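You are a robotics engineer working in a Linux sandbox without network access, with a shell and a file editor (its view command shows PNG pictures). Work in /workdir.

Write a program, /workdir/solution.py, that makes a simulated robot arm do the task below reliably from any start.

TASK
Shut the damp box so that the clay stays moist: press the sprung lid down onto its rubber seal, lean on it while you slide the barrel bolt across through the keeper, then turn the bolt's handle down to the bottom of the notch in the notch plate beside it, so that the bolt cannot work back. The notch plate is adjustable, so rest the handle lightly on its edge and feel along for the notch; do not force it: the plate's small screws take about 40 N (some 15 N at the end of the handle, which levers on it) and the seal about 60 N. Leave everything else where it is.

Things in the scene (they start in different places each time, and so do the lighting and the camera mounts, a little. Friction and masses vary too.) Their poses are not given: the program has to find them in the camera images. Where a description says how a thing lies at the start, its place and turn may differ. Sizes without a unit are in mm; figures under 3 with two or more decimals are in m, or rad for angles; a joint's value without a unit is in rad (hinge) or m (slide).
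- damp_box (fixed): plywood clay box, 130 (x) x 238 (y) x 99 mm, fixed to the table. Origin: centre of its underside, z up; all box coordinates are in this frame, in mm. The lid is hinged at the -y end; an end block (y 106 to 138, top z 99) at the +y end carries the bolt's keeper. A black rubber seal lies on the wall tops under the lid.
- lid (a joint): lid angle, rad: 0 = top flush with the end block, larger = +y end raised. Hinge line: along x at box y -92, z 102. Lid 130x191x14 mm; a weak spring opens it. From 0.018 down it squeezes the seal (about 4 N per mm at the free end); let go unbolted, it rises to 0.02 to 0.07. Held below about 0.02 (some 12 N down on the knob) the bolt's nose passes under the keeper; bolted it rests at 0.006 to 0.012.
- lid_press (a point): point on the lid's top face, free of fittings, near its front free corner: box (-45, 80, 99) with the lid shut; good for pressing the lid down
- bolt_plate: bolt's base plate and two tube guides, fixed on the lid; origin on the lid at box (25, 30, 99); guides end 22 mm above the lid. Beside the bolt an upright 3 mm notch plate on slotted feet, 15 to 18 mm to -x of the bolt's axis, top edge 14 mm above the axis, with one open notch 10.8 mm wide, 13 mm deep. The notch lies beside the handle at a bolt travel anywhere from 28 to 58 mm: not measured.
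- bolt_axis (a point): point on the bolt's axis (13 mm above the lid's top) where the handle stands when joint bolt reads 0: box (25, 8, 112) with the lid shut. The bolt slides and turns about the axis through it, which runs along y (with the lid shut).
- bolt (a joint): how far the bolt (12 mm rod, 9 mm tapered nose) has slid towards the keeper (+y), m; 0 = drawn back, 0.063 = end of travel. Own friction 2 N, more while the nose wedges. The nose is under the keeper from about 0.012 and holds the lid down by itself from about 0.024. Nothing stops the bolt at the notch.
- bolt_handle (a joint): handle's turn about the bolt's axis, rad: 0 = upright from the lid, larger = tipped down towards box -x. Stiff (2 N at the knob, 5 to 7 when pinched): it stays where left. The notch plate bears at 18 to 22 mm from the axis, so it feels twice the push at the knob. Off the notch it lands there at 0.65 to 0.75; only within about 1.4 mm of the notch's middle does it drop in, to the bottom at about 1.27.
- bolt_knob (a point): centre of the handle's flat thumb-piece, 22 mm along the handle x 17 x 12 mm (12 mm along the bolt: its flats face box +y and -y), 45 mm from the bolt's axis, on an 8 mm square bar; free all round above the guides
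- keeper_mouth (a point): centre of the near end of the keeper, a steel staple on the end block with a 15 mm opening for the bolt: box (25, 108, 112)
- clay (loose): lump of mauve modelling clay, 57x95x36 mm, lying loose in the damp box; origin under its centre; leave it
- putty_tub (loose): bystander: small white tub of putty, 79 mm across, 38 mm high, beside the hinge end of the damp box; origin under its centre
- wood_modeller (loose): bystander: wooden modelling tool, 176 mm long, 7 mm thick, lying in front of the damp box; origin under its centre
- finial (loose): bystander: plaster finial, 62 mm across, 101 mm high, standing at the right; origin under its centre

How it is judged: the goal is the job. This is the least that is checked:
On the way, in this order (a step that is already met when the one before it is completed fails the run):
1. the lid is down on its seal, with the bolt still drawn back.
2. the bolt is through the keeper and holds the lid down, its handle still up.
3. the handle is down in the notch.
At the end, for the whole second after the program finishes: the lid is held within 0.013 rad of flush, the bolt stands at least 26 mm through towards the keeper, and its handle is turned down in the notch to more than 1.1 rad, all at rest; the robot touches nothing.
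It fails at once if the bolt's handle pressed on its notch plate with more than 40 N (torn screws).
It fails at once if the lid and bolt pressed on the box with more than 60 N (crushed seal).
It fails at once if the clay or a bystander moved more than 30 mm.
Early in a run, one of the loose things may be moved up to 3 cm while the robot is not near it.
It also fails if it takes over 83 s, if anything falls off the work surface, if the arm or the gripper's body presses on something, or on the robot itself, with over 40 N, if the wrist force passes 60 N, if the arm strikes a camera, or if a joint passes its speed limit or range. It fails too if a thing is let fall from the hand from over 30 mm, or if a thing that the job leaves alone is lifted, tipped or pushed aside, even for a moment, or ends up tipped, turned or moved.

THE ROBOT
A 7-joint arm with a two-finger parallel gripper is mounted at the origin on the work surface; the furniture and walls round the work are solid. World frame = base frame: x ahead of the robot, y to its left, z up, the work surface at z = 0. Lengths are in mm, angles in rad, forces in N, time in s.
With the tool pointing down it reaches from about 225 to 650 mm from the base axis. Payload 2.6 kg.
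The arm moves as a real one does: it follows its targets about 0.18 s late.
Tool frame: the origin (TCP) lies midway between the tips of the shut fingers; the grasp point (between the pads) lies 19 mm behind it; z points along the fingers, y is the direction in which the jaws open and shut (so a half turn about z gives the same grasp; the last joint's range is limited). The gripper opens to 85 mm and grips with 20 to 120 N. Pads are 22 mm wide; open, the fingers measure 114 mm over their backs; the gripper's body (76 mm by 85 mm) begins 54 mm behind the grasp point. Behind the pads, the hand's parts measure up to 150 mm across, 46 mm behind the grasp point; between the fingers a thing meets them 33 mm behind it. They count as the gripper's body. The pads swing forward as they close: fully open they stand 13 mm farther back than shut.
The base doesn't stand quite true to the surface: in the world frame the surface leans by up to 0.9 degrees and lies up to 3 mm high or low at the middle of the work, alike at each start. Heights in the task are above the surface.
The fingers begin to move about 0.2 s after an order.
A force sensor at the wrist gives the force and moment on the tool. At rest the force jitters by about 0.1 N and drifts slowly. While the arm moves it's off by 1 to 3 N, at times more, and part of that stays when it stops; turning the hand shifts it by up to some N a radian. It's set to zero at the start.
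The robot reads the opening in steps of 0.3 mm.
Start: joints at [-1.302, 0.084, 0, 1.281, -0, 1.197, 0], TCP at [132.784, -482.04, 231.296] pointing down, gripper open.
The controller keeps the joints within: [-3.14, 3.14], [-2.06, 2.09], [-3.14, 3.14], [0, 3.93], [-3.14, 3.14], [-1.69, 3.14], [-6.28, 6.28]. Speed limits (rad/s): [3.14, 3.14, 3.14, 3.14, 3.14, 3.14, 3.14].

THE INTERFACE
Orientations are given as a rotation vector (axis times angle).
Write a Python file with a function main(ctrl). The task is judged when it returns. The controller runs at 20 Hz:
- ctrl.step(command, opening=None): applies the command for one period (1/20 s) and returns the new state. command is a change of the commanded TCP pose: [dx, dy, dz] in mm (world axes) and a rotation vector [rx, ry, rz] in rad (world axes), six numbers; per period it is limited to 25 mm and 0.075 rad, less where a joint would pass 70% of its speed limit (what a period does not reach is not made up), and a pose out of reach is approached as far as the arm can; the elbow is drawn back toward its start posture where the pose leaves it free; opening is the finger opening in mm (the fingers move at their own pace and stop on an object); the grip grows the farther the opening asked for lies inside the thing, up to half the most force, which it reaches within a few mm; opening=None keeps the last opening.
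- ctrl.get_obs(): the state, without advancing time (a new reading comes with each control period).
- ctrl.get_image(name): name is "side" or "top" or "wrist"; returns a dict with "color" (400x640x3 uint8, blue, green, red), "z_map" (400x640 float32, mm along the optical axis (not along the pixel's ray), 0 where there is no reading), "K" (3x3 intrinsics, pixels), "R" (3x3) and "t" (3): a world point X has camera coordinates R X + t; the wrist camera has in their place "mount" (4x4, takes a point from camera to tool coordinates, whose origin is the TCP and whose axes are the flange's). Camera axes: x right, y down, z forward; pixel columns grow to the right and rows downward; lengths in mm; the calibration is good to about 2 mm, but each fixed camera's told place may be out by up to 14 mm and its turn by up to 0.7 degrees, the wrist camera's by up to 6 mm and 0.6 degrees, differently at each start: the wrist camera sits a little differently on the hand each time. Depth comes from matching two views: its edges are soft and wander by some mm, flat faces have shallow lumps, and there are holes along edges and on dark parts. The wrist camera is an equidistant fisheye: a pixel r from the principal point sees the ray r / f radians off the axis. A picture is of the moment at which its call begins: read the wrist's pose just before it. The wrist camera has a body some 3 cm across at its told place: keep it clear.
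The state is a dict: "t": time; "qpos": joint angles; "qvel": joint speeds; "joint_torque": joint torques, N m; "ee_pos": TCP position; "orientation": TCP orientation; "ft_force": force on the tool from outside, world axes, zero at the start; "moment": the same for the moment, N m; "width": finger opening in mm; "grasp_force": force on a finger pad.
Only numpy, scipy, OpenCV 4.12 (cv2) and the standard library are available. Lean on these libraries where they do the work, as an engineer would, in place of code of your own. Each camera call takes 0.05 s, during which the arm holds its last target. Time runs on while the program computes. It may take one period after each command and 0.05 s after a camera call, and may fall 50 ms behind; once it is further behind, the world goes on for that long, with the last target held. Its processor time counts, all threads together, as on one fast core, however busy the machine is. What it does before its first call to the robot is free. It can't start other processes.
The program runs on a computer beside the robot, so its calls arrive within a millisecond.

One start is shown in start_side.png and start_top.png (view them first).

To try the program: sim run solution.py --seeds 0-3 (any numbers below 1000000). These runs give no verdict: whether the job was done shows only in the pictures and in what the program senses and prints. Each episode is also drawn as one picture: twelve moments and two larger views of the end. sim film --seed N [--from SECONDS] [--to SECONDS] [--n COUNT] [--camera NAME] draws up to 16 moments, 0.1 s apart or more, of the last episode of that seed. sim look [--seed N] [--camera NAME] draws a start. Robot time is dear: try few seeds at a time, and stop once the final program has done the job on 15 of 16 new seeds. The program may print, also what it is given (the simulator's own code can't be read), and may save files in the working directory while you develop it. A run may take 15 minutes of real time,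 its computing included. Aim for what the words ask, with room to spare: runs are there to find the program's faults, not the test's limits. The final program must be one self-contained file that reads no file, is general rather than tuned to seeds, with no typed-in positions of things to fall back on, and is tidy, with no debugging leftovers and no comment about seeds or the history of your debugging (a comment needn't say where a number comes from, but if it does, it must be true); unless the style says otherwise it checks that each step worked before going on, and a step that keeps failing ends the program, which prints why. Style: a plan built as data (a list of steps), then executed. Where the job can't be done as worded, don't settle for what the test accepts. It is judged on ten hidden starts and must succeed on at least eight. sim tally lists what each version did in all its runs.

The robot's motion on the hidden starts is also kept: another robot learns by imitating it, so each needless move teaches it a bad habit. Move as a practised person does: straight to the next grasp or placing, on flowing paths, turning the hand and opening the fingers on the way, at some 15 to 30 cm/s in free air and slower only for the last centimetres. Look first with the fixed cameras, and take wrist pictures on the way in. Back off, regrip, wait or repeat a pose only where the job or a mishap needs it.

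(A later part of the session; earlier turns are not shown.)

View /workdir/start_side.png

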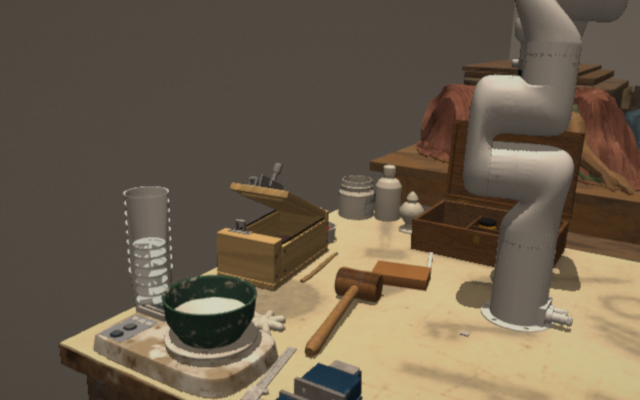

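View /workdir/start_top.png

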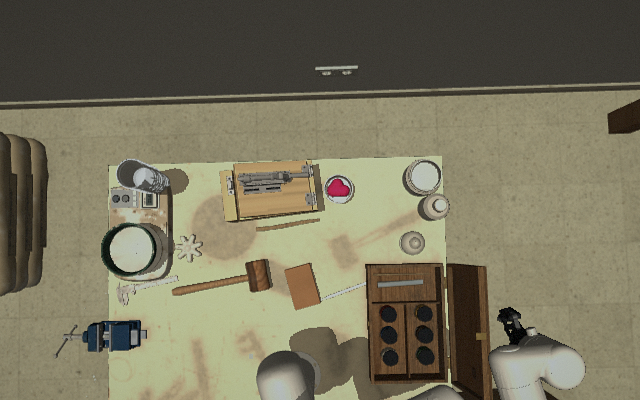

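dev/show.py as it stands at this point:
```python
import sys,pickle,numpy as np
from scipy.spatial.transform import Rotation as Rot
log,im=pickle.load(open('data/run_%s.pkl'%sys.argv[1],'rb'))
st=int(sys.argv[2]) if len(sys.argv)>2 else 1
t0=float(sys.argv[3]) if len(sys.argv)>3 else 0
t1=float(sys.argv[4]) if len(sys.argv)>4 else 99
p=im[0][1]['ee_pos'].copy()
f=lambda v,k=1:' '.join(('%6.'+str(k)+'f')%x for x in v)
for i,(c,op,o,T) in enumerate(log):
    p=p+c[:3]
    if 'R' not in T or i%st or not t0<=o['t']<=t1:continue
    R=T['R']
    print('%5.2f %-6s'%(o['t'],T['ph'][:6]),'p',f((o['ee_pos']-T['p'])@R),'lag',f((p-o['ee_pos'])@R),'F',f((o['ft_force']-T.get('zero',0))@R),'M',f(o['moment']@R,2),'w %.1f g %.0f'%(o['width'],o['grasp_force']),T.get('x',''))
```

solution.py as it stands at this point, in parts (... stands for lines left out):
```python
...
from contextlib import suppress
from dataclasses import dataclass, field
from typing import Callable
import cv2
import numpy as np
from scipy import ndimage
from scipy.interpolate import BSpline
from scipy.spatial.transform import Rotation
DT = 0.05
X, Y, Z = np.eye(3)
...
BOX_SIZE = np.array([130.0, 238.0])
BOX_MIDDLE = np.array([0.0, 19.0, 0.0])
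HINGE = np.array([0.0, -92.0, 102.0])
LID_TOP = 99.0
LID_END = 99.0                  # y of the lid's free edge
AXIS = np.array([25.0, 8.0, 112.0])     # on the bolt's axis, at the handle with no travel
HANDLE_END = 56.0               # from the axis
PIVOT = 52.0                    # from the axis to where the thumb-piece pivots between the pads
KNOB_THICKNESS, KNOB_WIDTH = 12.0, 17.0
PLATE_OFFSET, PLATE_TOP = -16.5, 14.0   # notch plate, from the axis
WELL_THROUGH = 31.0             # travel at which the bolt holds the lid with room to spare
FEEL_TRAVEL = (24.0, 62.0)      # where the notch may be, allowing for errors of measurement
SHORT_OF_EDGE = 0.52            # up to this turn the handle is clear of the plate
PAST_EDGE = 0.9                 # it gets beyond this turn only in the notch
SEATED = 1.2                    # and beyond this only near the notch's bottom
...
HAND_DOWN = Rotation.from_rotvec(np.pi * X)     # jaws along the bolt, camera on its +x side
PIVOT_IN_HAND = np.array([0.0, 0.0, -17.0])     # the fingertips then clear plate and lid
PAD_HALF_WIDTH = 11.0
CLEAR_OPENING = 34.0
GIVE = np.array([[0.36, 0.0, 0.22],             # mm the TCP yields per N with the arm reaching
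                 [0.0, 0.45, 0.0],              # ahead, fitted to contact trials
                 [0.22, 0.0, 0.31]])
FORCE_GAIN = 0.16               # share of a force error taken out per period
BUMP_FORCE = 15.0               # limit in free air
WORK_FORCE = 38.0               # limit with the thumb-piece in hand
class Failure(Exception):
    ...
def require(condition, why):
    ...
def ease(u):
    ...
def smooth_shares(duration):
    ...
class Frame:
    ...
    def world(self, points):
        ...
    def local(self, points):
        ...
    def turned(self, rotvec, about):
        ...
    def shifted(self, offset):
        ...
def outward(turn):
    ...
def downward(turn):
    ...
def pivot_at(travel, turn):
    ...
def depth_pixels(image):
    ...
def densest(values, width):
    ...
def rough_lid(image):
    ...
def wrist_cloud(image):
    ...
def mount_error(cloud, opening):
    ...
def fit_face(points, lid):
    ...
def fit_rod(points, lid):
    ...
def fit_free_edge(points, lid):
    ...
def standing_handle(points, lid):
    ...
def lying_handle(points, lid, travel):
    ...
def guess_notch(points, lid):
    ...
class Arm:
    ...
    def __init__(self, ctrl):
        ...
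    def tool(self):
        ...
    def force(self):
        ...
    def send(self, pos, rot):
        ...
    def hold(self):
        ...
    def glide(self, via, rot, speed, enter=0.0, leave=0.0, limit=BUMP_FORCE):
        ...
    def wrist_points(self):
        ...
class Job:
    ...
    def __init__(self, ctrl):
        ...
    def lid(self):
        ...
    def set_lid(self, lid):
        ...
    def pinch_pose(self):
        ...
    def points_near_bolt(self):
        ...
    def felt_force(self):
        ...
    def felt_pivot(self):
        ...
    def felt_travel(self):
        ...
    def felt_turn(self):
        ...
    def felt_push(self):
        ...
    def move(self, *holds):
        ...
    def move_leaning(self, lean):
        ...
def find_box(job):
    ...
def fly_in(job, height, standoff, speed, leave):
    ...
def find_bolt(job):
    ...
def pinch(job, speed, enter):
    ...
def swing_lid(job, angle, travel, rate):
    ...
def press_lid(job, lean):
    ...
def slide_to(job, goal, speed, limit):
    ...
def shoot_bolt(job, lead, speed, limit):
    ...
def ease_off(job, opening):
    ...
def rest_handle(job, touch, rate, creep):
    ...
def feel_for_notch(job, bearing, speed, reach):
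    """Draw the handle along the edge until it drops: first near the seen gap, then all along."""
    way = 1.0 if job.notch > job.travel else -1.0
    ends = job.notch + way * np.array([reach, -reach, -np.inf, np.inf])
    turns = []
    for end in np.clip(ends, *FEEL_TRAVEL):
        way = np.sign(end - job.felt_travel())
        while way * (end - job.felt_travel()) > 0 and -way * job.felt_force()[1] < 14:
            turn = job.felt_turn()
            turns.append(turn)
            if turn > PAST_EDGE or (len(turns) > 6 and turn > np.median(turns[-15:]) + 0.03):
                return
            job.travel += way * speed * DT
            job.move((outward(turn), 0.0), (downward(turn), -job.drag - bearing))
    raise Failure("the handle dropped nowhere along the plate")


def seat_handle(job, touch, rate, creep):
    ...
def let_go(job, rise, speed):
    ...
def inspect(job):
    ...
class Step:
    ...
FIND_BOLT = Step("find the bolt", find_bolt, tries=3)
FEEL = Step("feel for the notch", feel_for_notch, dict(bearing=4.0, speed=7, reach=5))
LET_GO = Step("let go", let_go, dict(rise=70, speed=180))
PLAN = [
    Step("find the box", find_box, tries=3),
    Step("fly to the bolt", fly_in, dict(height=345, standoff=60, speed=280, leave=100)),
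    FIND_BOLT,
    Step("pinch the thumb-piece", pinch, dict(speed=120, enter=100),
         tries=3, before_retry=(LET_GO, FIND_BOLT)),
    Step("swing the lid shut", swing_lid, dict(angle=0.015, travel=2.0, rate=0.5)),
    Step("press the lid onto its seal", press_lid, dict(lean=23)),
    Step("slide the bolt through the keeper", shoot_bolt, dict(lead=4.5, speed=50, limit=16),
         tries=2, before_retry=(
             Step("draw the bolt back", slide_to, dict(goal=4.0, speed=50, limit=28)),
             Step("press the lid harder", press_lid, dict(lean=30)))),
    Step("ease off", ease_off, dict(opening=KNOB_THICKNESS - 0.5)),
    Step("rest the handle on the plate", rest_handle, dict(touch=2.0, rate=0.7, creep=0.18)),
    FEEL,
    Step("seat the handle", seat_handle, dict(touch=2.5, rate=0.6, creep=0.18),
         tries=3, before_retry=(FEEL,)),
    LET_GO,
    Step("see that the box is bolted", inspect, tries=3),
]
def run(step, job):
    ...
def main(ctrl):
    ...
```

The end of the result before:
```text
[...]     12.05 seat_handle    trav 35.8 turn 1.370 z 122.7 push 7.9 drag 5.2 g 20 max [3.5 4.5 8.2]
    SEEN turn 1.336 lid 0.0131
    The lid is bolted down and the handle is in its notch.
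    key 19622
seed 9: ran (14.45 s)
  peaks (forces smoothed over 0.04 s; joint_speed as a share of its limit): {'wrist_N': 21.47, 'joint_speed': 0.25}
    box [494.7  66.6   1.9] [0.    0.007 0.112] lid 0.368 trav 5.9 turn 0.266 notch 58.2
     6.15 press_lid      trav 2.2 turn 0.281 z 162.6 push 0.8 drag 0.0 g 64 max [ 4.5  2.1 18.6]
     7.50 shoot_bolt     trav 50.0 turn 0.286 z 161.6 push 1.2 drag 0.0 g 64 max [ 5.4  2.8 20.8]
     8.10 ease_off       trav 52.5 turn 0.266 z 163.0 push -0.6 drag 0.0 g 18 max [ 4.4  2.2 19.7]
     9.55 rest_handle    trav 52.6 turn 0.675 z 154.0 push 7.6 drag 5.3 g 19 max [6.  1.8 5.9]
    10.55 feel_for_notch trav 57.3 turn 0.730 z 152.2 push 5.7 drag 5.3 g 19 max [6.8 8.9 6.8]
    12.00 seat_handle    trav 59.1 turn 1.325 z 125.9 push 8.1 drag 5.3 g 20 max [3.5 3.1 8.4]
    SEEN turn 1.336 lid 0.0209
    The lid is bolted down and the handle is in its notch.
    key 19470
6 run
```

```bash
cd /workdir; python3 dev/show.py 19482 1 8.6 10.5 | cut -c1-170; cat > dev/v6.py <<'E'
import sys,pickle,numpy as np
sys.path.insert(0,'.')
from solution import *
np.set_printoptions(precision=1,suppress=True,linewidth=200)
for k in sys.argv[1:]:
    log,ims=pickle.load(open('data/run_%s.pkl'%k,'rb'));T=log[-1][3]
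    o,im=ims[-1][1:];c=wrist_cloud(im)
    P=Frame(Rotation.from_rotvec(o['orientation']),o['ee_pos']).world(c[c[:,2]>10]-mount_error(c,o['width']))
    p=fit_rod(P,fit_face(P,Frame(Rotation.from_matrix(T['R']),T['p']))).local(P)
    for xr in((-55,-10),(50,60)):
        q=p[(p[:,0]>xr[0])&(p[:,0]<xr[1])&(abs(p[:,2]-99)<8)]
        print(k,xr,np.array([np.median(q[abs(q[:,1]-y)<3,2])-99 if (abs(q[:,1]-y)<3).any() else np.nan for y in(-60,-30,0,30,60,75,85,92,112,118,124,130)]))
E
python3 dev/v6.py 19256 19482 19760 19444 19622 19470
```

View /workdir/pics/film_23_9.png

```bash
ls -t /workdir/pics | head
```

```text
 8.60 rest_h p   -7.2   42.5  138.1 lag   -3.8    0.5   -3.3 F    4.5   -0.5    5.4 M  -0.55  -0.88   0.05 w 11.7 g 20 th 0.635 push 6.5 rad 1.5
 8.65 rest_h p   -7.5   42.5  137.9 lag   -3.9    0.5   -3.4 F    4.9   -0.7    5.6 M  -0.55  -0.91   0.06 w 11.7 g 20 th 0.642 push 6.9 rad 1.7
 8.70 rest_h p   -7.7   42.5  137.7 lag   -3.9    0.5   -3.5 F    5.3   -1.0    5.7 M  -0.57  -0.93   0.06 w 11.7 g 20 th 0.649 push 7.3 rad 1.5
 8.75 rest_h p   -8.0   42.5  137.5 lag   -4.0    0.5   -3.6 F    5.4   -0.9    5.9 M  -0.54  -0.97   0.04 w 11.7 g 20 th 0.655 push 7.7 rad 1.3
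 8.80 rest_h p   -8.2   42.5  137.3 lag   -4.1    0.5   -3.7 F    5.2   -0.7    6.1 M  -0.53  -0.95   0.05 w 11.7 g 20 th 0.661 push 7.9 rad 1.4
 8.85 rest_h p   -8.5   42.5  137.1 lag   -4.2    0.5   -3.8 F    5.7   -1.1    6.6 M  -0.56  -1.09   0.06 w 11.7 g 20 th 0.667 push 7.9 rad 1.6
 8.90 feel_f p   -8.7   42.5  136.9 lag   -4.1    0.2   -3.7 F    5.8   -1.0    6.8 M  -0.57  -1.07   0.05 w 11.7 g 20 th 0.673 push 8.6 rad 1.6
 8.95 feel_f p   -8.9   42.5  136.8 lag   -4.0   -0.1   -3.6 F    6.1   -0.5    7.1 M  -0.51  -1.16   0.06 w 11.7 g 20 th 0.679 push 8.8 rad 1.7
 9.00 feel_f p   -9.1   42.4  136.7 lag   -3.9   -0.4   -3.5 F    6.4    0.0    6.7 M  -0.37  -1.10   0.05 w 11.7 g 20 th 0.684 push 9.2 rad 1.6
 9.05 feel_f p   -9.2   42.4  136.6 lag   -3.9   -0.7   -3.5 F    6.6    0.8    6.3 M  -0.26  -1.22   0.06 w 11.7 g 20 th 0.688 push 9.2 rad 1.1
 9.10 feel_f p   -9.3   42.3  136.5 lag   -3.9   -1.0   -3.5 F    6.8    1.6    6.1 M  -0.09  -1.28   0.06 w 11.7 g 20 th 0.690 push 9.1 rad 0.7
 9.15 feel_f p   -9.3   42.3  136.5 lag   -3.9   -1.3   -3.5 F    7.3    2.5    6.1 M   0.04  -1.34   0.06 w 11.7 g 20 th 0.692 push 9.1 rad 0.3
 9.20 feel_f p   -9.3   42.2  136.5 lag   -3.9   -1.6   -3.5 F    7.8    3.4    5.8 M   0.20  -1.41   0.06 w 11.7 g 20 th 0.693 push 9.5 rad -0.0
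 9.25 feel_f p   -9.5   42.1  136.4 lag   -3.9   -1.9   -3.5 F    7.8    4.3    5.7 M   0.34  -1.42   0.06 w 11.7 g 20 th 0.694 push 9.6 rad -0.6
 9.30 feel_f p   -9.5   42.1  136.4 lag   -3.9   -2.2   -3.5 F    8.0    5.0    5.7 M   0.47  -1.43   0.08 w 11.7 g 19 th 0.696 push 9.6 rad -0.7
 9.35 feel_f p   -9.5   42.0  136.4 lag   -3.9   -2.5   -3.5 F    8.3    5.9    5.7 M   0.61  -1.46   0.07 w 11.7 g 19 th 0.697 push 9.7 rad -0.8
 9.40 feel_f p   -9.6   41.9  136.3 lag   -3.8   -2.8   -3.5 F    8.2    6.7    5.4 M   0.73  -1.47   0.08 w 11.7 g 19 th 0.697 push 9.9 rad -1.0
 9.45 feel_f p   -9.6   41.9  136.3 lag   -3.8   -3.0   -3.5 F    7.9    7.5    5.5 M   0.86  -1.44   0.08 w 11.7 g 19 th 0.699 push 9.7 rad -1.2
 9.50 feel_f p   -9.6   41.8  136.3 lag   -3.8   -3.3   -3.6 F    8.0    8.1    5.4 M   1.00  -1.41   0.07 w 11.7 g 19 th 0.700 push 9.5 rad -1.0
 9.55 feel_f p   -9.6   41.7  136.3 lag   -3.8   -3.6   -3.6 F    8.0    9.2    5.5 M   1.16  -1.44   0.08 w 11.7 g 19 th 0.700 push 9.5 rad -1.1
 9.60 feel_f p   -9.6   41.7  136.3 lag   -3.8   -3.9   -3.7 F    8.2    9.7    5.7 M   1.30  -1.45   0.08 w 11.7 g 19 th 0.701 push 9.6 rad -1.1
 9.65 feel_f p   -9.6   41.6  136.3 lag   -3.8   -4.2   -3.7 F    8.3   10.6    5.8 M   1.43  -1.46   0.09 w 11.7 g 19 th 0.701 push 9.9 rad -1.1
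 9.70 feel_f p   -9.6   41.5  136.2 lag   -3.8   -4.4   -3.7 F    8.2   11.4    5.7 M   1.54  -1.47   0.08 w 11.7 g 19 th 0.701 push 10.0 rad -1.0
 9.75 feel_f p   -9.7   41.4  136.2 lag   -3.8   -4.7   -3.8 F    8.0   11.9    5.8 M   1.65  -1.48   0.09 w 11.7 g 19 th 0.702 push 9.8 rad -1.0
 9.80 feel_f p   -9.7   41.3  136.2 lag   -3.8   -4.9   -3.8 F    8.1   12.7    5.9 M   1.78  -1.45   0.09 w 11.7 g 19 th 0.702 push 9.7 rad -0.9
 9.85 feel_f p   -9.8   41.1  136.1 lag   -3.7   -5.1   -3.7 F    7.6   11.9    6.1 M   1.60  -1.35   0.09 w 11.7 g 19 th 0.702 push 9.9 rad -0.9
 9.90 feel_f p   -9.9   40.8  136.1 lag   -3.6   -5.1   -3.7 F    7.1   12.2    5.9 M   1.58  -1.32   0.10 w 11.7 g 19 th 0.705 push 9.6 rad -0.4
 9.95 feel_f p  -10.0   40.4  136.0 lag   -3.6   -5.1   -3.7 F    6.4    9.7    5.0 M   1.06  -0.95   0.09 w 11.7 g 19 th 0.707 push 9.1 rad -0.3
10.00 feel_f p  -10.7   39.4  135.4 lag   -3.0   -4.5   -3.3 F    3.3    6.9    5.1 M   0.76  -0.72   0.08 w 11.7 g 19 th 0.709 push 8.0 rad -0.5
10.05 feel_f p  -11.2   38.5  135.0 lag   -2.8   -3.9   -3.0 F    2.5    6.9    6.0 M   0.78  -0.57   0.08 w 11.7 g 19 th 0.726 push 5.8 rad 1.5
10.10 seat_h p  -11.5   37.8  134.7 lag   -3.7   -2.7   -3.9 F    2.5    6.8    6.2 M   0.71  -0.59   0.08 w 11.7 g 19 th 0.739 push 5.8 rad 2.7
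10.15 seat_h p  -11.7   37.4  134.5 lag   -4.5   -1.8   -4.8 F    2.6    6.7    6.3 M   0.73  -0.56   0.10 w 11.7 g 20 th 0.745 push 5.9 rad 2.8
10.20 seat_h p  -12.2   37.3  134.0 lag   -5.1   -1.1   -5.4 F    2.5    6.7    6.3 M   0.70  -0.52   0.11 w 11.7 g 20 th 0.752 push 6.1 rad 2.8
10.25 seat_h p  -13.0   37.4  133.3 lag   -5.4   -0.7   -5.9 F    1.9    5.1    6.4 M   0.51  -0.48   0.08 w 11.7 g 20 th 0.766 push 6.2 rad 2.7
10.30 seat_h p  -13.9   37.5  132.3 lag   -5.5   -0.4   -6.1 F    1.7    4.3    6.4 M   0.29  -0.46   0.08 w 11.7 g 20 th 0.785 push 5.8 rad 3.1
10.35 seat_h p  -14.9   37.6  131.3 lag   -5.4   -0.2   -6.3 F    1.3    3.5    6.9 M   0.13  -0.41   0.06 w 11.7 g 20 th 0.810 push 5.7 rad 3.1
10.40 seat_h p  -15.9   37.6  130.1 lag   -5.3    0.0   -6.4 F    1.0    2.3    6.8 M  -0.01  -0.39   0.06 w 11.7 g 20 th 0.837 push 6.0 rad 3.6
10.45 seat_h p  -16.9   37.7  128.9 lag   -5.2    0.2   -6.5 F    1.0    1.9    6.7 M  -0.12  -0.37   0.06 w 11.7 g 20 th 0.867 push 5.9 rad 3.6
10.50 seat_h p  -17.9   37.8  127.6 lag   -5.1    0.3   -6.5 F    1.2    1.4    6.7 M  -0.22  -0.36   0.07 w 11.7 g 20 th 0.897 push 5.9 rad 3.4
19256 (-55, -10) [ 0.  -0.1 -0.1  0.2 -0.3 -0.5 -0.7 -0.7 -2.7 -2.8 -2.7 -2.9]
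19256 (50, 60) [-0.1 -0.1 -0.7 -0.6 -0.9 -1.2 -1.3 -0.9 -3.3 -3.3 -3.4 -3.6]
19482 (-55, -10) [ 0.2 -0.  -0.1  0.2 -0.3 -0.4 -0.6 -0.5 -2.9 -2.8 -2.9 -2.9]
19482 (50, 60) [-0.2 -0.5 -0.5 -0.7 -0.8 -1.2 -1.  -1.2 -3.2 -3.2 -3.2 -3.4]
19760 (-55, -10) [ 0.3  0.  -0.1 -0.2 -0.2 -0.4 -0.4 -0.6 -2.6 -2.6 -2.8 -2.8]
19760 (50, 60) [-0.4 -0.7 -0.5 -0.5 -0.8 -0.9 -1.1 -0.8 -3.  -3.  -3.  -3.2]
19444 (-55, -10) [ 0.1 -0.  -0.2 -0.  -0.4 -0.5 -0.4 -0.5 -2.7 -2.7 -2.9 -2.9]
19444 (50, 60) [-0.5 -0.6 -0.5 -0.9 -1.  -1.  -1.  -0.9 -3.2 -3.  -3.1 -3.4]
19622 (-55, -10) [ 0.1  0.1  0.  -0.1 -0.4 -0.5 -0.6 -0.6 -2.6 -2.7 -2.7 -2.9]
19622 (50, 60) [-0.4 -0.5 -0.6 -1.2 -1.1 -1.1 -0.8 -1.1 -3.3 -3.2 -3.4 -3.5]
19470 (-55, -10) [ 0.  -0.  -0.1 -0.1 -0.1 -0.2 -0.5 -0.4 -4.3 -4.3 -4.5 -4.6]
19470 (50, 60) [-0.3 -0.5 -0.6 -0.6 -1.1 -0.8 -1.  -1.  -4.7 -4.7 -4.8 -4.9]
```

```text
The path /workdir/pics/film_23_9.png does not exist. Please provide a valid path.
```

```text
film_28_9.png
film_28_8.png
film_28_7.png
film_28_6.png
film_28_5.png
film_28_4.png
a.png
film_22_5.png
film_22_4.png
film_22_3.png
```

```bash
cd /workdir; python3 dev/v6.py 18995 19563 19420 19615; python3 dev/show.py 19470 3 5.8 14 | cut -c1-170; python3 dev/v5.py 19470 18995 19482 2>&1 | tail -3
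```

View /workdir/pics/film_28_9.png

```text
18995 (-55, -10) [ 0.2  0.  -0.2 -0.2 -0.2 -0.5 -0.5 -0.5 -3.  -3.1 -3.2 -3.4]
18995 (50, 60) [-0.1 -0.3 -0.7 -0.4 -1.  -0.7 -0.9 -0.9 -3.4 -3.3 -3.4 -3.8]
19563 (-55, -10) [ 0.2 -0.1 -0.1 -0.3 -0.  -0.2 -0.4 -0.5 -2.4 -2.5 -2.6 -2.8]
19563 (50, 60) [-0.2 -0.4 -0.6 -0.7 -0.8 -0.8 -0.8 -0.6 -2.8 -2.8 -3.  -3.2]
19420 (-55, -10) [ 0.2 -0.  -0.1 -0.3 -0.2 -0.5 -0.5 -0.5 -2.5 -2.7 -2.7 -2.8]
19420 (50, 60) [-0.1 -0.4 -0.6 -0.4 -0.8 -1.  -1.  -1.2 -3.1 -3.3 -3.4 -3.6]
19615 (-55, -10) [ 0.2 -0.1 -0.1  0.4 -0.4 -0.4 -0.6 -0.8 -2.6 -2.7 -2.8 -3.2]
19615 (50, 60) [-0.5 -0.6 -0.9 -0.8 -0.8 -0.9 -1.2 -1.2 -3.  -3.2 -3.4 -4.1]
 5.85 press_ p   10.6   10.5  146.2 lag   -2.4   -0.9   -4.7 F   -2.2    2.0   12.8 M   0.29   0.35  -0.06 w 10.4 g 63 th 0.274 push 1.6 rad 11.5
 6.00 press_ p   10.6   10.5  145.8 lag   -2.6   -0.9   -5.2 F   -3.7    1.9   16.4 M   0.26   0.58  -0.05 w 10.4 g 64 th 0.278 push 1.2 rad 15.8
 6.15 press_ p   10.6   10.5  145.6 lag   -2.7   -0.9   -5.5 F   -4.5    2.0   18.6 M   0.24   0.75  -0.06 w 10.4 g 64 th 0.280 push 0.9 rad 18.4
 6.30 shoot_ p   10.6   10.6  145.5 lag   -2.9    0.8   -5.7 F   -5.0    1.1   19.8 M   0.08   0.84  -0.06 w 10.4 g 64 th 0.282 push 0.6 rad 20.0
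 6.45 shoot_ p   10.6   11.1  145.3 lag   -2.9    5.0   -5.7 F   -5.3   -2.4   20.4 M  -0.53   0.87  -0.04 w 10.4 g 64 th 0.283 push 0.6 rad 20.6
 6.60 shoot_ p   10.6   14.9  145.3 lag   -2.9    8.1   -5.7 F   -5.4   -2.2   20.4 M  -0.59   0.89  -0.03 w 10.4 g 64 th 0.284 push 1.0 rad 21.2
 6.75 shoot_ p   10.6   21.5  145.2 lag   -3.0    9.7   -5.7 F   -5.0   -2.4   19.9 M  -0.59   0.85  -0.03 w 10.4 g 64 th 0.284 push 1.0 rad 20.9
 6.90 shoot_ p   10.6   29.4  145.1 lag   -3.0   10.3   -5.7 F   -4.5   -2.3   20.1 M  -0.62   0.78  -0.04 w 10.4 g 64 th 0.284 push 1.0 rad 20.7
 7.05 shoot_ p   10.6   38.0  145.0 lag   -3.0   10.0   -5.7 F   -4.4   -2.2   19.6 M  -0.64   0.72  -0.04 w 10.4 g 64 th 0.285 push 0.7 rad 20.7
 7.20 shoot_ p   10.6   46.2  144.9 lag   -3.0    8.6   -5.7 F   -3.8   -2.6   19.1 M  -0.64   0.66  -0.06 w 10.4 g 64 th 0.285 push 1.4 rad 19.6
 7.35 shoot_ p   10.6   53.3  144.8 lag   -3.0    6.3   -5.7 F   -4.1   -2.2   19.6 M  -0.65   0.63  -0.05 w 10.4 g 64 th 0.286 push 1.4 rad 19.7
 7.50 shoot_ p   10.6   58.3  144.6 lag   -3.0    3.1   -5.8 F   -4.4   -2.2   19.3 M  -0.65   0.64  -0.05 w 10.4 g 64 th 0.286 push 1.6 rad 20.3
 7.65 ease_o p   10.6   60.6  144.7 lag   -1.6    0.8   -3.1 F   -4.0   -2.0   16.5 M  -0.64   0.60  -0.06 w 10.4 g 64 th 0.287 push 1.1 rad 19.2
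 7.80 ease_o p   10.7   60.8  145.2 lag   -0.7    0.5   -1.6 F   -3.8   -1.9   11.6 M  -0.58   0.55  -0.03 w 10.4 g 63 th 0.283 push -0.3 rad 14.1
 7.95 ease_o p   10.9   60.7  145.9 lag   -0.4    0.6   -0.9 F   -2.9   -1.9    6.9 M  -0.48   0.43  -0.05 w 10.4 g 62 th 0.274 push -0.9 rad 9.6
 8.10 ease_o p   10.9   60.7  146.0 lag   -0.1    0.5   -0.2 F   -1.3   -1.6    2.4 M  -0.44   0.11  -0.03 w 11.7 g 18 th 0.271 push -0.4 rad 3.8
 8.25 rest_h p   10.9   60.7  146.1 lag   -2.6    0.6   -0.8 F    0.9   -1.3    0.3 M  -0.40  -0.23  -0.03 w 11.7 g 18 th 0.265 push -0.3 rad 0.9
 8.40 rest_h p    9.7   60.7  145.8 lag   -6.6    0.6   -2.7 F    6.0   -0.7   -1.6 M  -0.31  -1.14  -0.05 w 11.7 g 18 th 0.276 push 5.0 rad -3.6
 8.55 rest_h p    5.7   60.7  144.5 lag   -7.5    0.6   -4.2 F    4.9   -1.5    1.9 M  -0.36  -1.02  -0.06 w 11.7 g 18 th 0.342 push 5.3 rad -0.8
 8.70 rest_h p    1.1   60.8  142.6 lag   -6.8    0.6   -4.7 F    4.0   -1.0    3.9 M  -0.40  -0.87  -0.07 w 11.7 g 18 th 0.435 push 5.2 rad 1.1
 8.85 rest_h p   -2.6   60.8  140.6 lag   -4.7    0.6   -3.8 F    3.6   -1.5    4.7 M  -0.39  -0.77  -0.07 w 11.7 g 19 th 0.524 push 5.4 rad 2.4
 9.00 rest_h p   -4.7   60.8  139.4 lag   -3.7    0.6   -3.3 F    3.6   -1.4    4.6 M  -0.43  -0.79  -0.09 w 11.7 g 19 th 0.581 push 5.2 rad 1.9
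 9.15 rest_h p   -5.9   60.8  138.5 lag   -3.6    0.6   -3.3 F    3.2   -1.6    4.9 M  -0.43  -0.76  -0.07 w 11.7 g 19 th 0.612 push 5.1 rad 2.1
 9.30 rest_h p   -6.9   60.8  137.9 lag   -3.7    0.6   -3.4 F    4.1   -1.6    5.4 M  -0.41  -0.86  -0.07 w 11.7 g 19 th 0.638 push 6.0 rad 2.2
 9.45 rest_h p   -7.7   60.9  137.3 lag   -4.0    0.6   -3.7 F    4.5   -1.7    5.6 M  -0.43  -1.00  -0.07 w 11.7 g 19 th 0.657 push 7.0 rad 1.5
 9.60 feel_f p   -8.4   60.9  136.8 lag   -4.1    0.9   -3.8 F    5.2   -1.6    6.4 M  -0.44  -1.09  -0.07 w 11.7 g 19 th 0.675 push 7.6 rad 1.5
 9.75 feel_f p   -8.8   61.0  136.5 lag   -3.9    1.9   -3.6 F    6.1   -3.0    6.3 M  -0.65  -1.12  -0.09 w 11.7 g 19 th 0.688 push 9.0 rad 1.3
 9.90 feel_f p   -9.0   61.2  136.4 lag   -3.8    2.7   -3.5 F    6.6   -5.3    6.8 M  -1.05  -1.29  -0.08 w 11.7 g 19 th 0.693 push 9.2 rad 1.0
10.05 feel_f p   -9.0   61.4  136.4 lag   -3.8    3.5   -3.4 F    6.3   -7.0    6.6 M  -1.38  -1.28  -0.07 w 11.7 g 19 th 0.693 push 9.2 rad 0.9
10.20 feel_f p   -9.0   61.7  136.4 lag   -3.9    4.3   -3.3 F    6.4   -8.9    6.6 M  -1.67  -1.30  -0.04 w 11.7 g 19 th 0.694 push 9.0 rad 1.0
10.35 feel_f p   -9.3   62.8  136.2 lag   -3.6    4.3   -3.1 F    6.0   -7.7    5.9 M  -1.41  -1.20  -0.05 w 11.7 g 19 th 0.697 push 8.8 rad 0.3
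10.50 feel_f p  -10.3   64.7  135.5 lag   -3.1    3.4   -2.8 F    3.1   -3.6    3.9 M  -0.77  -0.78  -0.07 w 11.7 g 19 th 0.709 push 5.2 rad 0.3
10.65 seat_h p  -11.1   66.6  134.8 lag   -4.7    1.4   -4.6 F    2.9   -2.9    4.5 M  -0.62  -0.67  -0.08 w 11.7 g 19 th 0.736 push 5.7 rad 1.2
10.80 seat_h p  -13.4   67.3  132.8 lag   -5.5    0.4   -6.1 F    1.7   -2.0    6.1 M  -0.48  -0.50  -0.07 w 11.7 g 19 th 0.776 push 5.8 rad 3.6
10.95 seat_h p  -16.4   67.3  129.5 lag   -5.3    0.1   -6.6 F    1.4   -1.4    6.6 M  -0.32  -0.40  -0.07 w 11.7 g 19 th 0.854 push 6.1 rad 3.0
11.10 seat_h p  -19.3   67.2  125.7 lag   -4.9   -0.0   -6.8 F    0.7   -0.0    6.7 M  -0.21  -0.34  -0.05 w 11.7 g 19 th 0.943 push 5.4 rad 3.1
11.25 seat_h p  -22.0   67.3  121.6 lag   -4.4   -0.1   -7.0 F    0.7   -0.5    6.1 M  -0.19  -0.29  -0.06 w 11.7 g 20 th 1.035 push 5.6 rad 2.5
11.40 seat_h p  -24.3   67.3  117.3 lag   -3.5   -0.1   -6.2 F    0.4   -0.5    5.8 M  -0.14  -0.29  -0.06 w 11.7 g 20 th 1.127 push 5.2 rad 2.4
11.55 seat_h p  -25.9   67.3  113.7 lag   -2.7   -0.2   -4.4 F    0.7   -0.2    5.4 M  -0.10  -0.30  -0.06 w 11.7 g 20 th 1.210 push 5.5 rad 1.6
11.70 seat_h p  -26.6   67.3  111.6 lag   -2.4   -0.2   -3.7 F    0.7   -0.1    5.2 M  -0.08  -0.38  -0.04 w 11.7 g 20 th 1.261 push 5.2 rad 1.2
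11.85 seat_h p  -27.2   67.3  110.1 lag   -2.3   -0.2   -3.6 F    0.4    0.0    6.2 M  -0.09  -0.29  -0.07 w 11.7 g 20 th 1.293 push 5.5 rad 1.0
12.00 seat_h p  -27.5   67.4  108.9 lag   -2.4   -0.2   -3.9 F   -0.4   -0.5    8.4 M  -0.15  -0.18  -0.05 w 11.7 g 20 th 1.318 push 7.2 rad 1.9
12.15 let_go p  -27.7   67.4  108.2 lag   -1.5   -0.3   -1.9 F   -1.2   -0.2    9.1 M  -0.13  -0.06  -0.04 w 11.7 g 21 th 1.337 push 8.7 rad 2.9
12.30 let_go p  -28.7   67.2  107.0 lag   -0.1   -0.1   -0.3 F   -0.0   -0.1   -0.0 M  -0.03  -0.00  -0.03 w 24.9 g 0 th 1.338 push 8.6 rad 3.3
12.45 let_go p  -28.9   67.1  106.8 lag    0.1   -0.0    2.9 F   -0.1    0.2   -0.1 M  -0.03  -0.01  -0.01 w 34.0 g 0 th 1.338 push 8.6 rad 3.3
12.60 let_go p  -29.3   67.0  110.4 lag    0.4   -0.2   15.3 F    0.1    0.2   -1.0 M  -0.03  -0.03   0.01 w 34.0 g 0 th 1.338 push 8.6 rad 3.3
12.75 let_go p  -29.3   66.8  124.6 lag    0.5   -0.3   26.9 F    0.0   -0.4   -1.5 M  -0.03  -0.03   0.00 w 34.0 g 0 th 1.338 push 8.6 rad 3.3
12.90 let_go p  -28.8   66.5  147.9 lag   -0.1   -0.4   23.1 F   -0.5   -0.2    0.4 M  -0.03  -0.02  -0.01 w 34.0 g 0 th 1.338 push 8.6 rad 3.3
13.05 let_go p  -28.3   66.3  167.3 lag   -0.6   -0.2    9.4 F   -0.2    0.2    0.7 M  -0.03  -0.02  -0.01 w 34.0 g 0 th 1.338 push 8.6 rad 3.3
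    lid,t=fit_handle(P,fit_rod(P,fit_face(P,lid)))
          ^^^^^^^^^^
NameError: name 'fit_handle' is not defined. Did you mean: 'rest_handle'?
```

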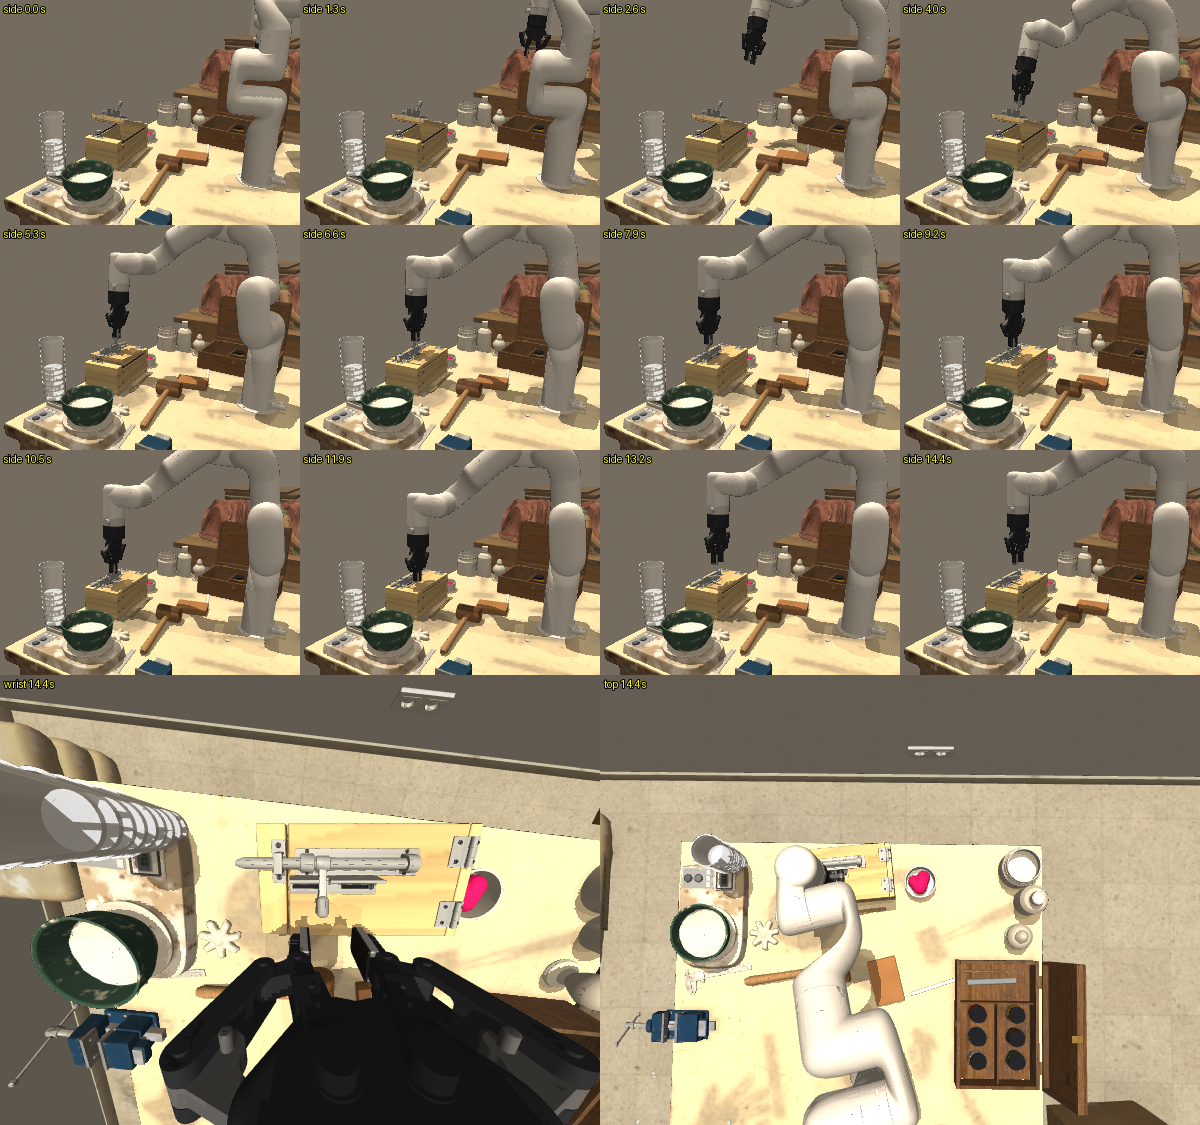

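```bash
cd /workdir; sed -i 's/bearing=4.0/bearing=3.0/; s/job.felt_force()\[1\] < 14:/job.felt_force()[1] < 18:/' solution.py
cat > dev/e3.py <<'E'

def probe(job):
    a=job.arm;TAG['x']=''
    for dx in(-30,30):
        a.glide([a.pos+[dx,20,0]],a.rot,100)
        for _ in range(5):a.hold()
        inspect(job)
    a.opening=0
    H=[]
    for y in(-40,85,122):
        a.glide([job.box.world(np.array([-45,y,job.box.local(a.pos)[2]+10])),job.box.world(np.array([-45,y,107.]))],a.rot,120)
        for _ in range(8):a.hold()
        z=a.force[2]
        for i in range(150):
            a.send(a.pos-0.12*Z,a.rot)
            if a.force[2]-z>1.2:break
        H.append(job.box.local(a.tool.pos)[2])
        a.glide([a.pos+10*Z],a.rot,100)
    print('touch',np.round(H,2),'step',H[1]+(H[1]-H[0])*37/125-H[2],'angle',(H[1]+(H[1]-H[0])*37/125-H[2])/214)
PLAN.append(Step('probe',probe))
E
cat solution.py dev/e3.py dev/hook.py dev/rec.py > dev/t.py; for s in 9 5; do sim run dev/t.py --seeds $s | grep -v -e drawn -e printed; done
```

```text
seed 9: ran (15.7 s)
  peaks (forces smoothed over 0.04 s; joint_speed as a share of its limit): {'wrist_N': 21.47, 'joint_speed': 0.25}
    box [494.7  66.6   1.9] [0.    0.007 0.112] lid 0.368 trav 5.9 turn 0.266 notch 58.2
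     6.15 press_lid      trav 2.2 turn 0.281 z 162.6 push 0.8 drag 0.0 g 64 max [ 4.5  2.1 18.6]
     7.50 shoot_bolt     trav 50.0 turn 0.286 z 161.6 push 1.2 drag 0.0 g 64 max [ 5.4  2.8 20.8]
     8.10 ease_off       trav 52.5 turn 0.266 z 163.0 push -0.6 drag 0.0 g 18 max [ 4.4  2.2 19.7]
     9.55 rest_handle    trav 52.6 turn 0.675 z 154.0 push 7.6 drag 5.3 g 19 max [6.  1.8 5.9]
    10.65 feel_for_notch trav 58.4 turn 0.723 z 152.5 push 5.2 drag 5.3 g 19 max [6.4 8.5 6.6]
    12.20 seat_handle    trav 59.2 turn 1.340 z 125.1 push 8.4 drag 5.3 g 21 max [3.3 3.8 8.8]
    SEEN turn 1.337 lid 0.0211
    14.35 probe          trav 81.0 turn 0.791 z 192.8 push -0.1 drag 5.3 g 0 max [0.5 0.7 0.9]
    Stopped, could not probe: the handle is not in the wrist picture.
    key 19470
1 run
seed 5: ran (15.05 s)
  peaks (forces smoothed over 0.04 s; joint_speed as a share of its limit): {'wrist_N': 21.21, 'joint_speed': 0.25}
    box [4.675e+02 4.050e+01 3.000e-01] [0.    0.007 0.029] lid 0.439 trav 3.4 turn 0.216 notch 30.8
     5.85 press_lid      trav 1.5 turn 0.232 z 163.6 push 0.9 drag 0.0 g 64 max [ 3.5  0.9 18.8]
     6.85 shoot_bolt     trav 31.3 turn 0.240 z 162.9 push 1.4 drag 0.0 g 64 max [ 4.9  1.9 21.1]
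     7.35 ease_off       trav 34.1 turn 0.216 z 163.9 push 0.0 drag 0.0 g 20 max [ 3.8  1.1 20.1]
     8.85 rest_handle    trav 34.2 turn 0.673 z 154.1 push 8.6 drag 6.1 g 20 max [7.1 1.1 6.6]
    10.05 feel_for_notch trav 29.9 turn 0.723 z 152.5 push 5.9 drag 6.1 g 19 max [ 8.  11.9  7. ]
    11.55 seat_handle    trav 29.8 turn 1.333 z 125.5 push 9.0 drag 6.1 g 21 max [3.1 6.9 9.4]
    SEEN turn 1.336 lid 0.0138
    13.70 probe          trav 49.6 turn 0.793 z 193.5 push 0.3 drag 6.1 g 0 max [0.3 1.6 0.8]
    Stopped, could not probe: the handle is not in the wrist picture.
    key 19482
1 run
```

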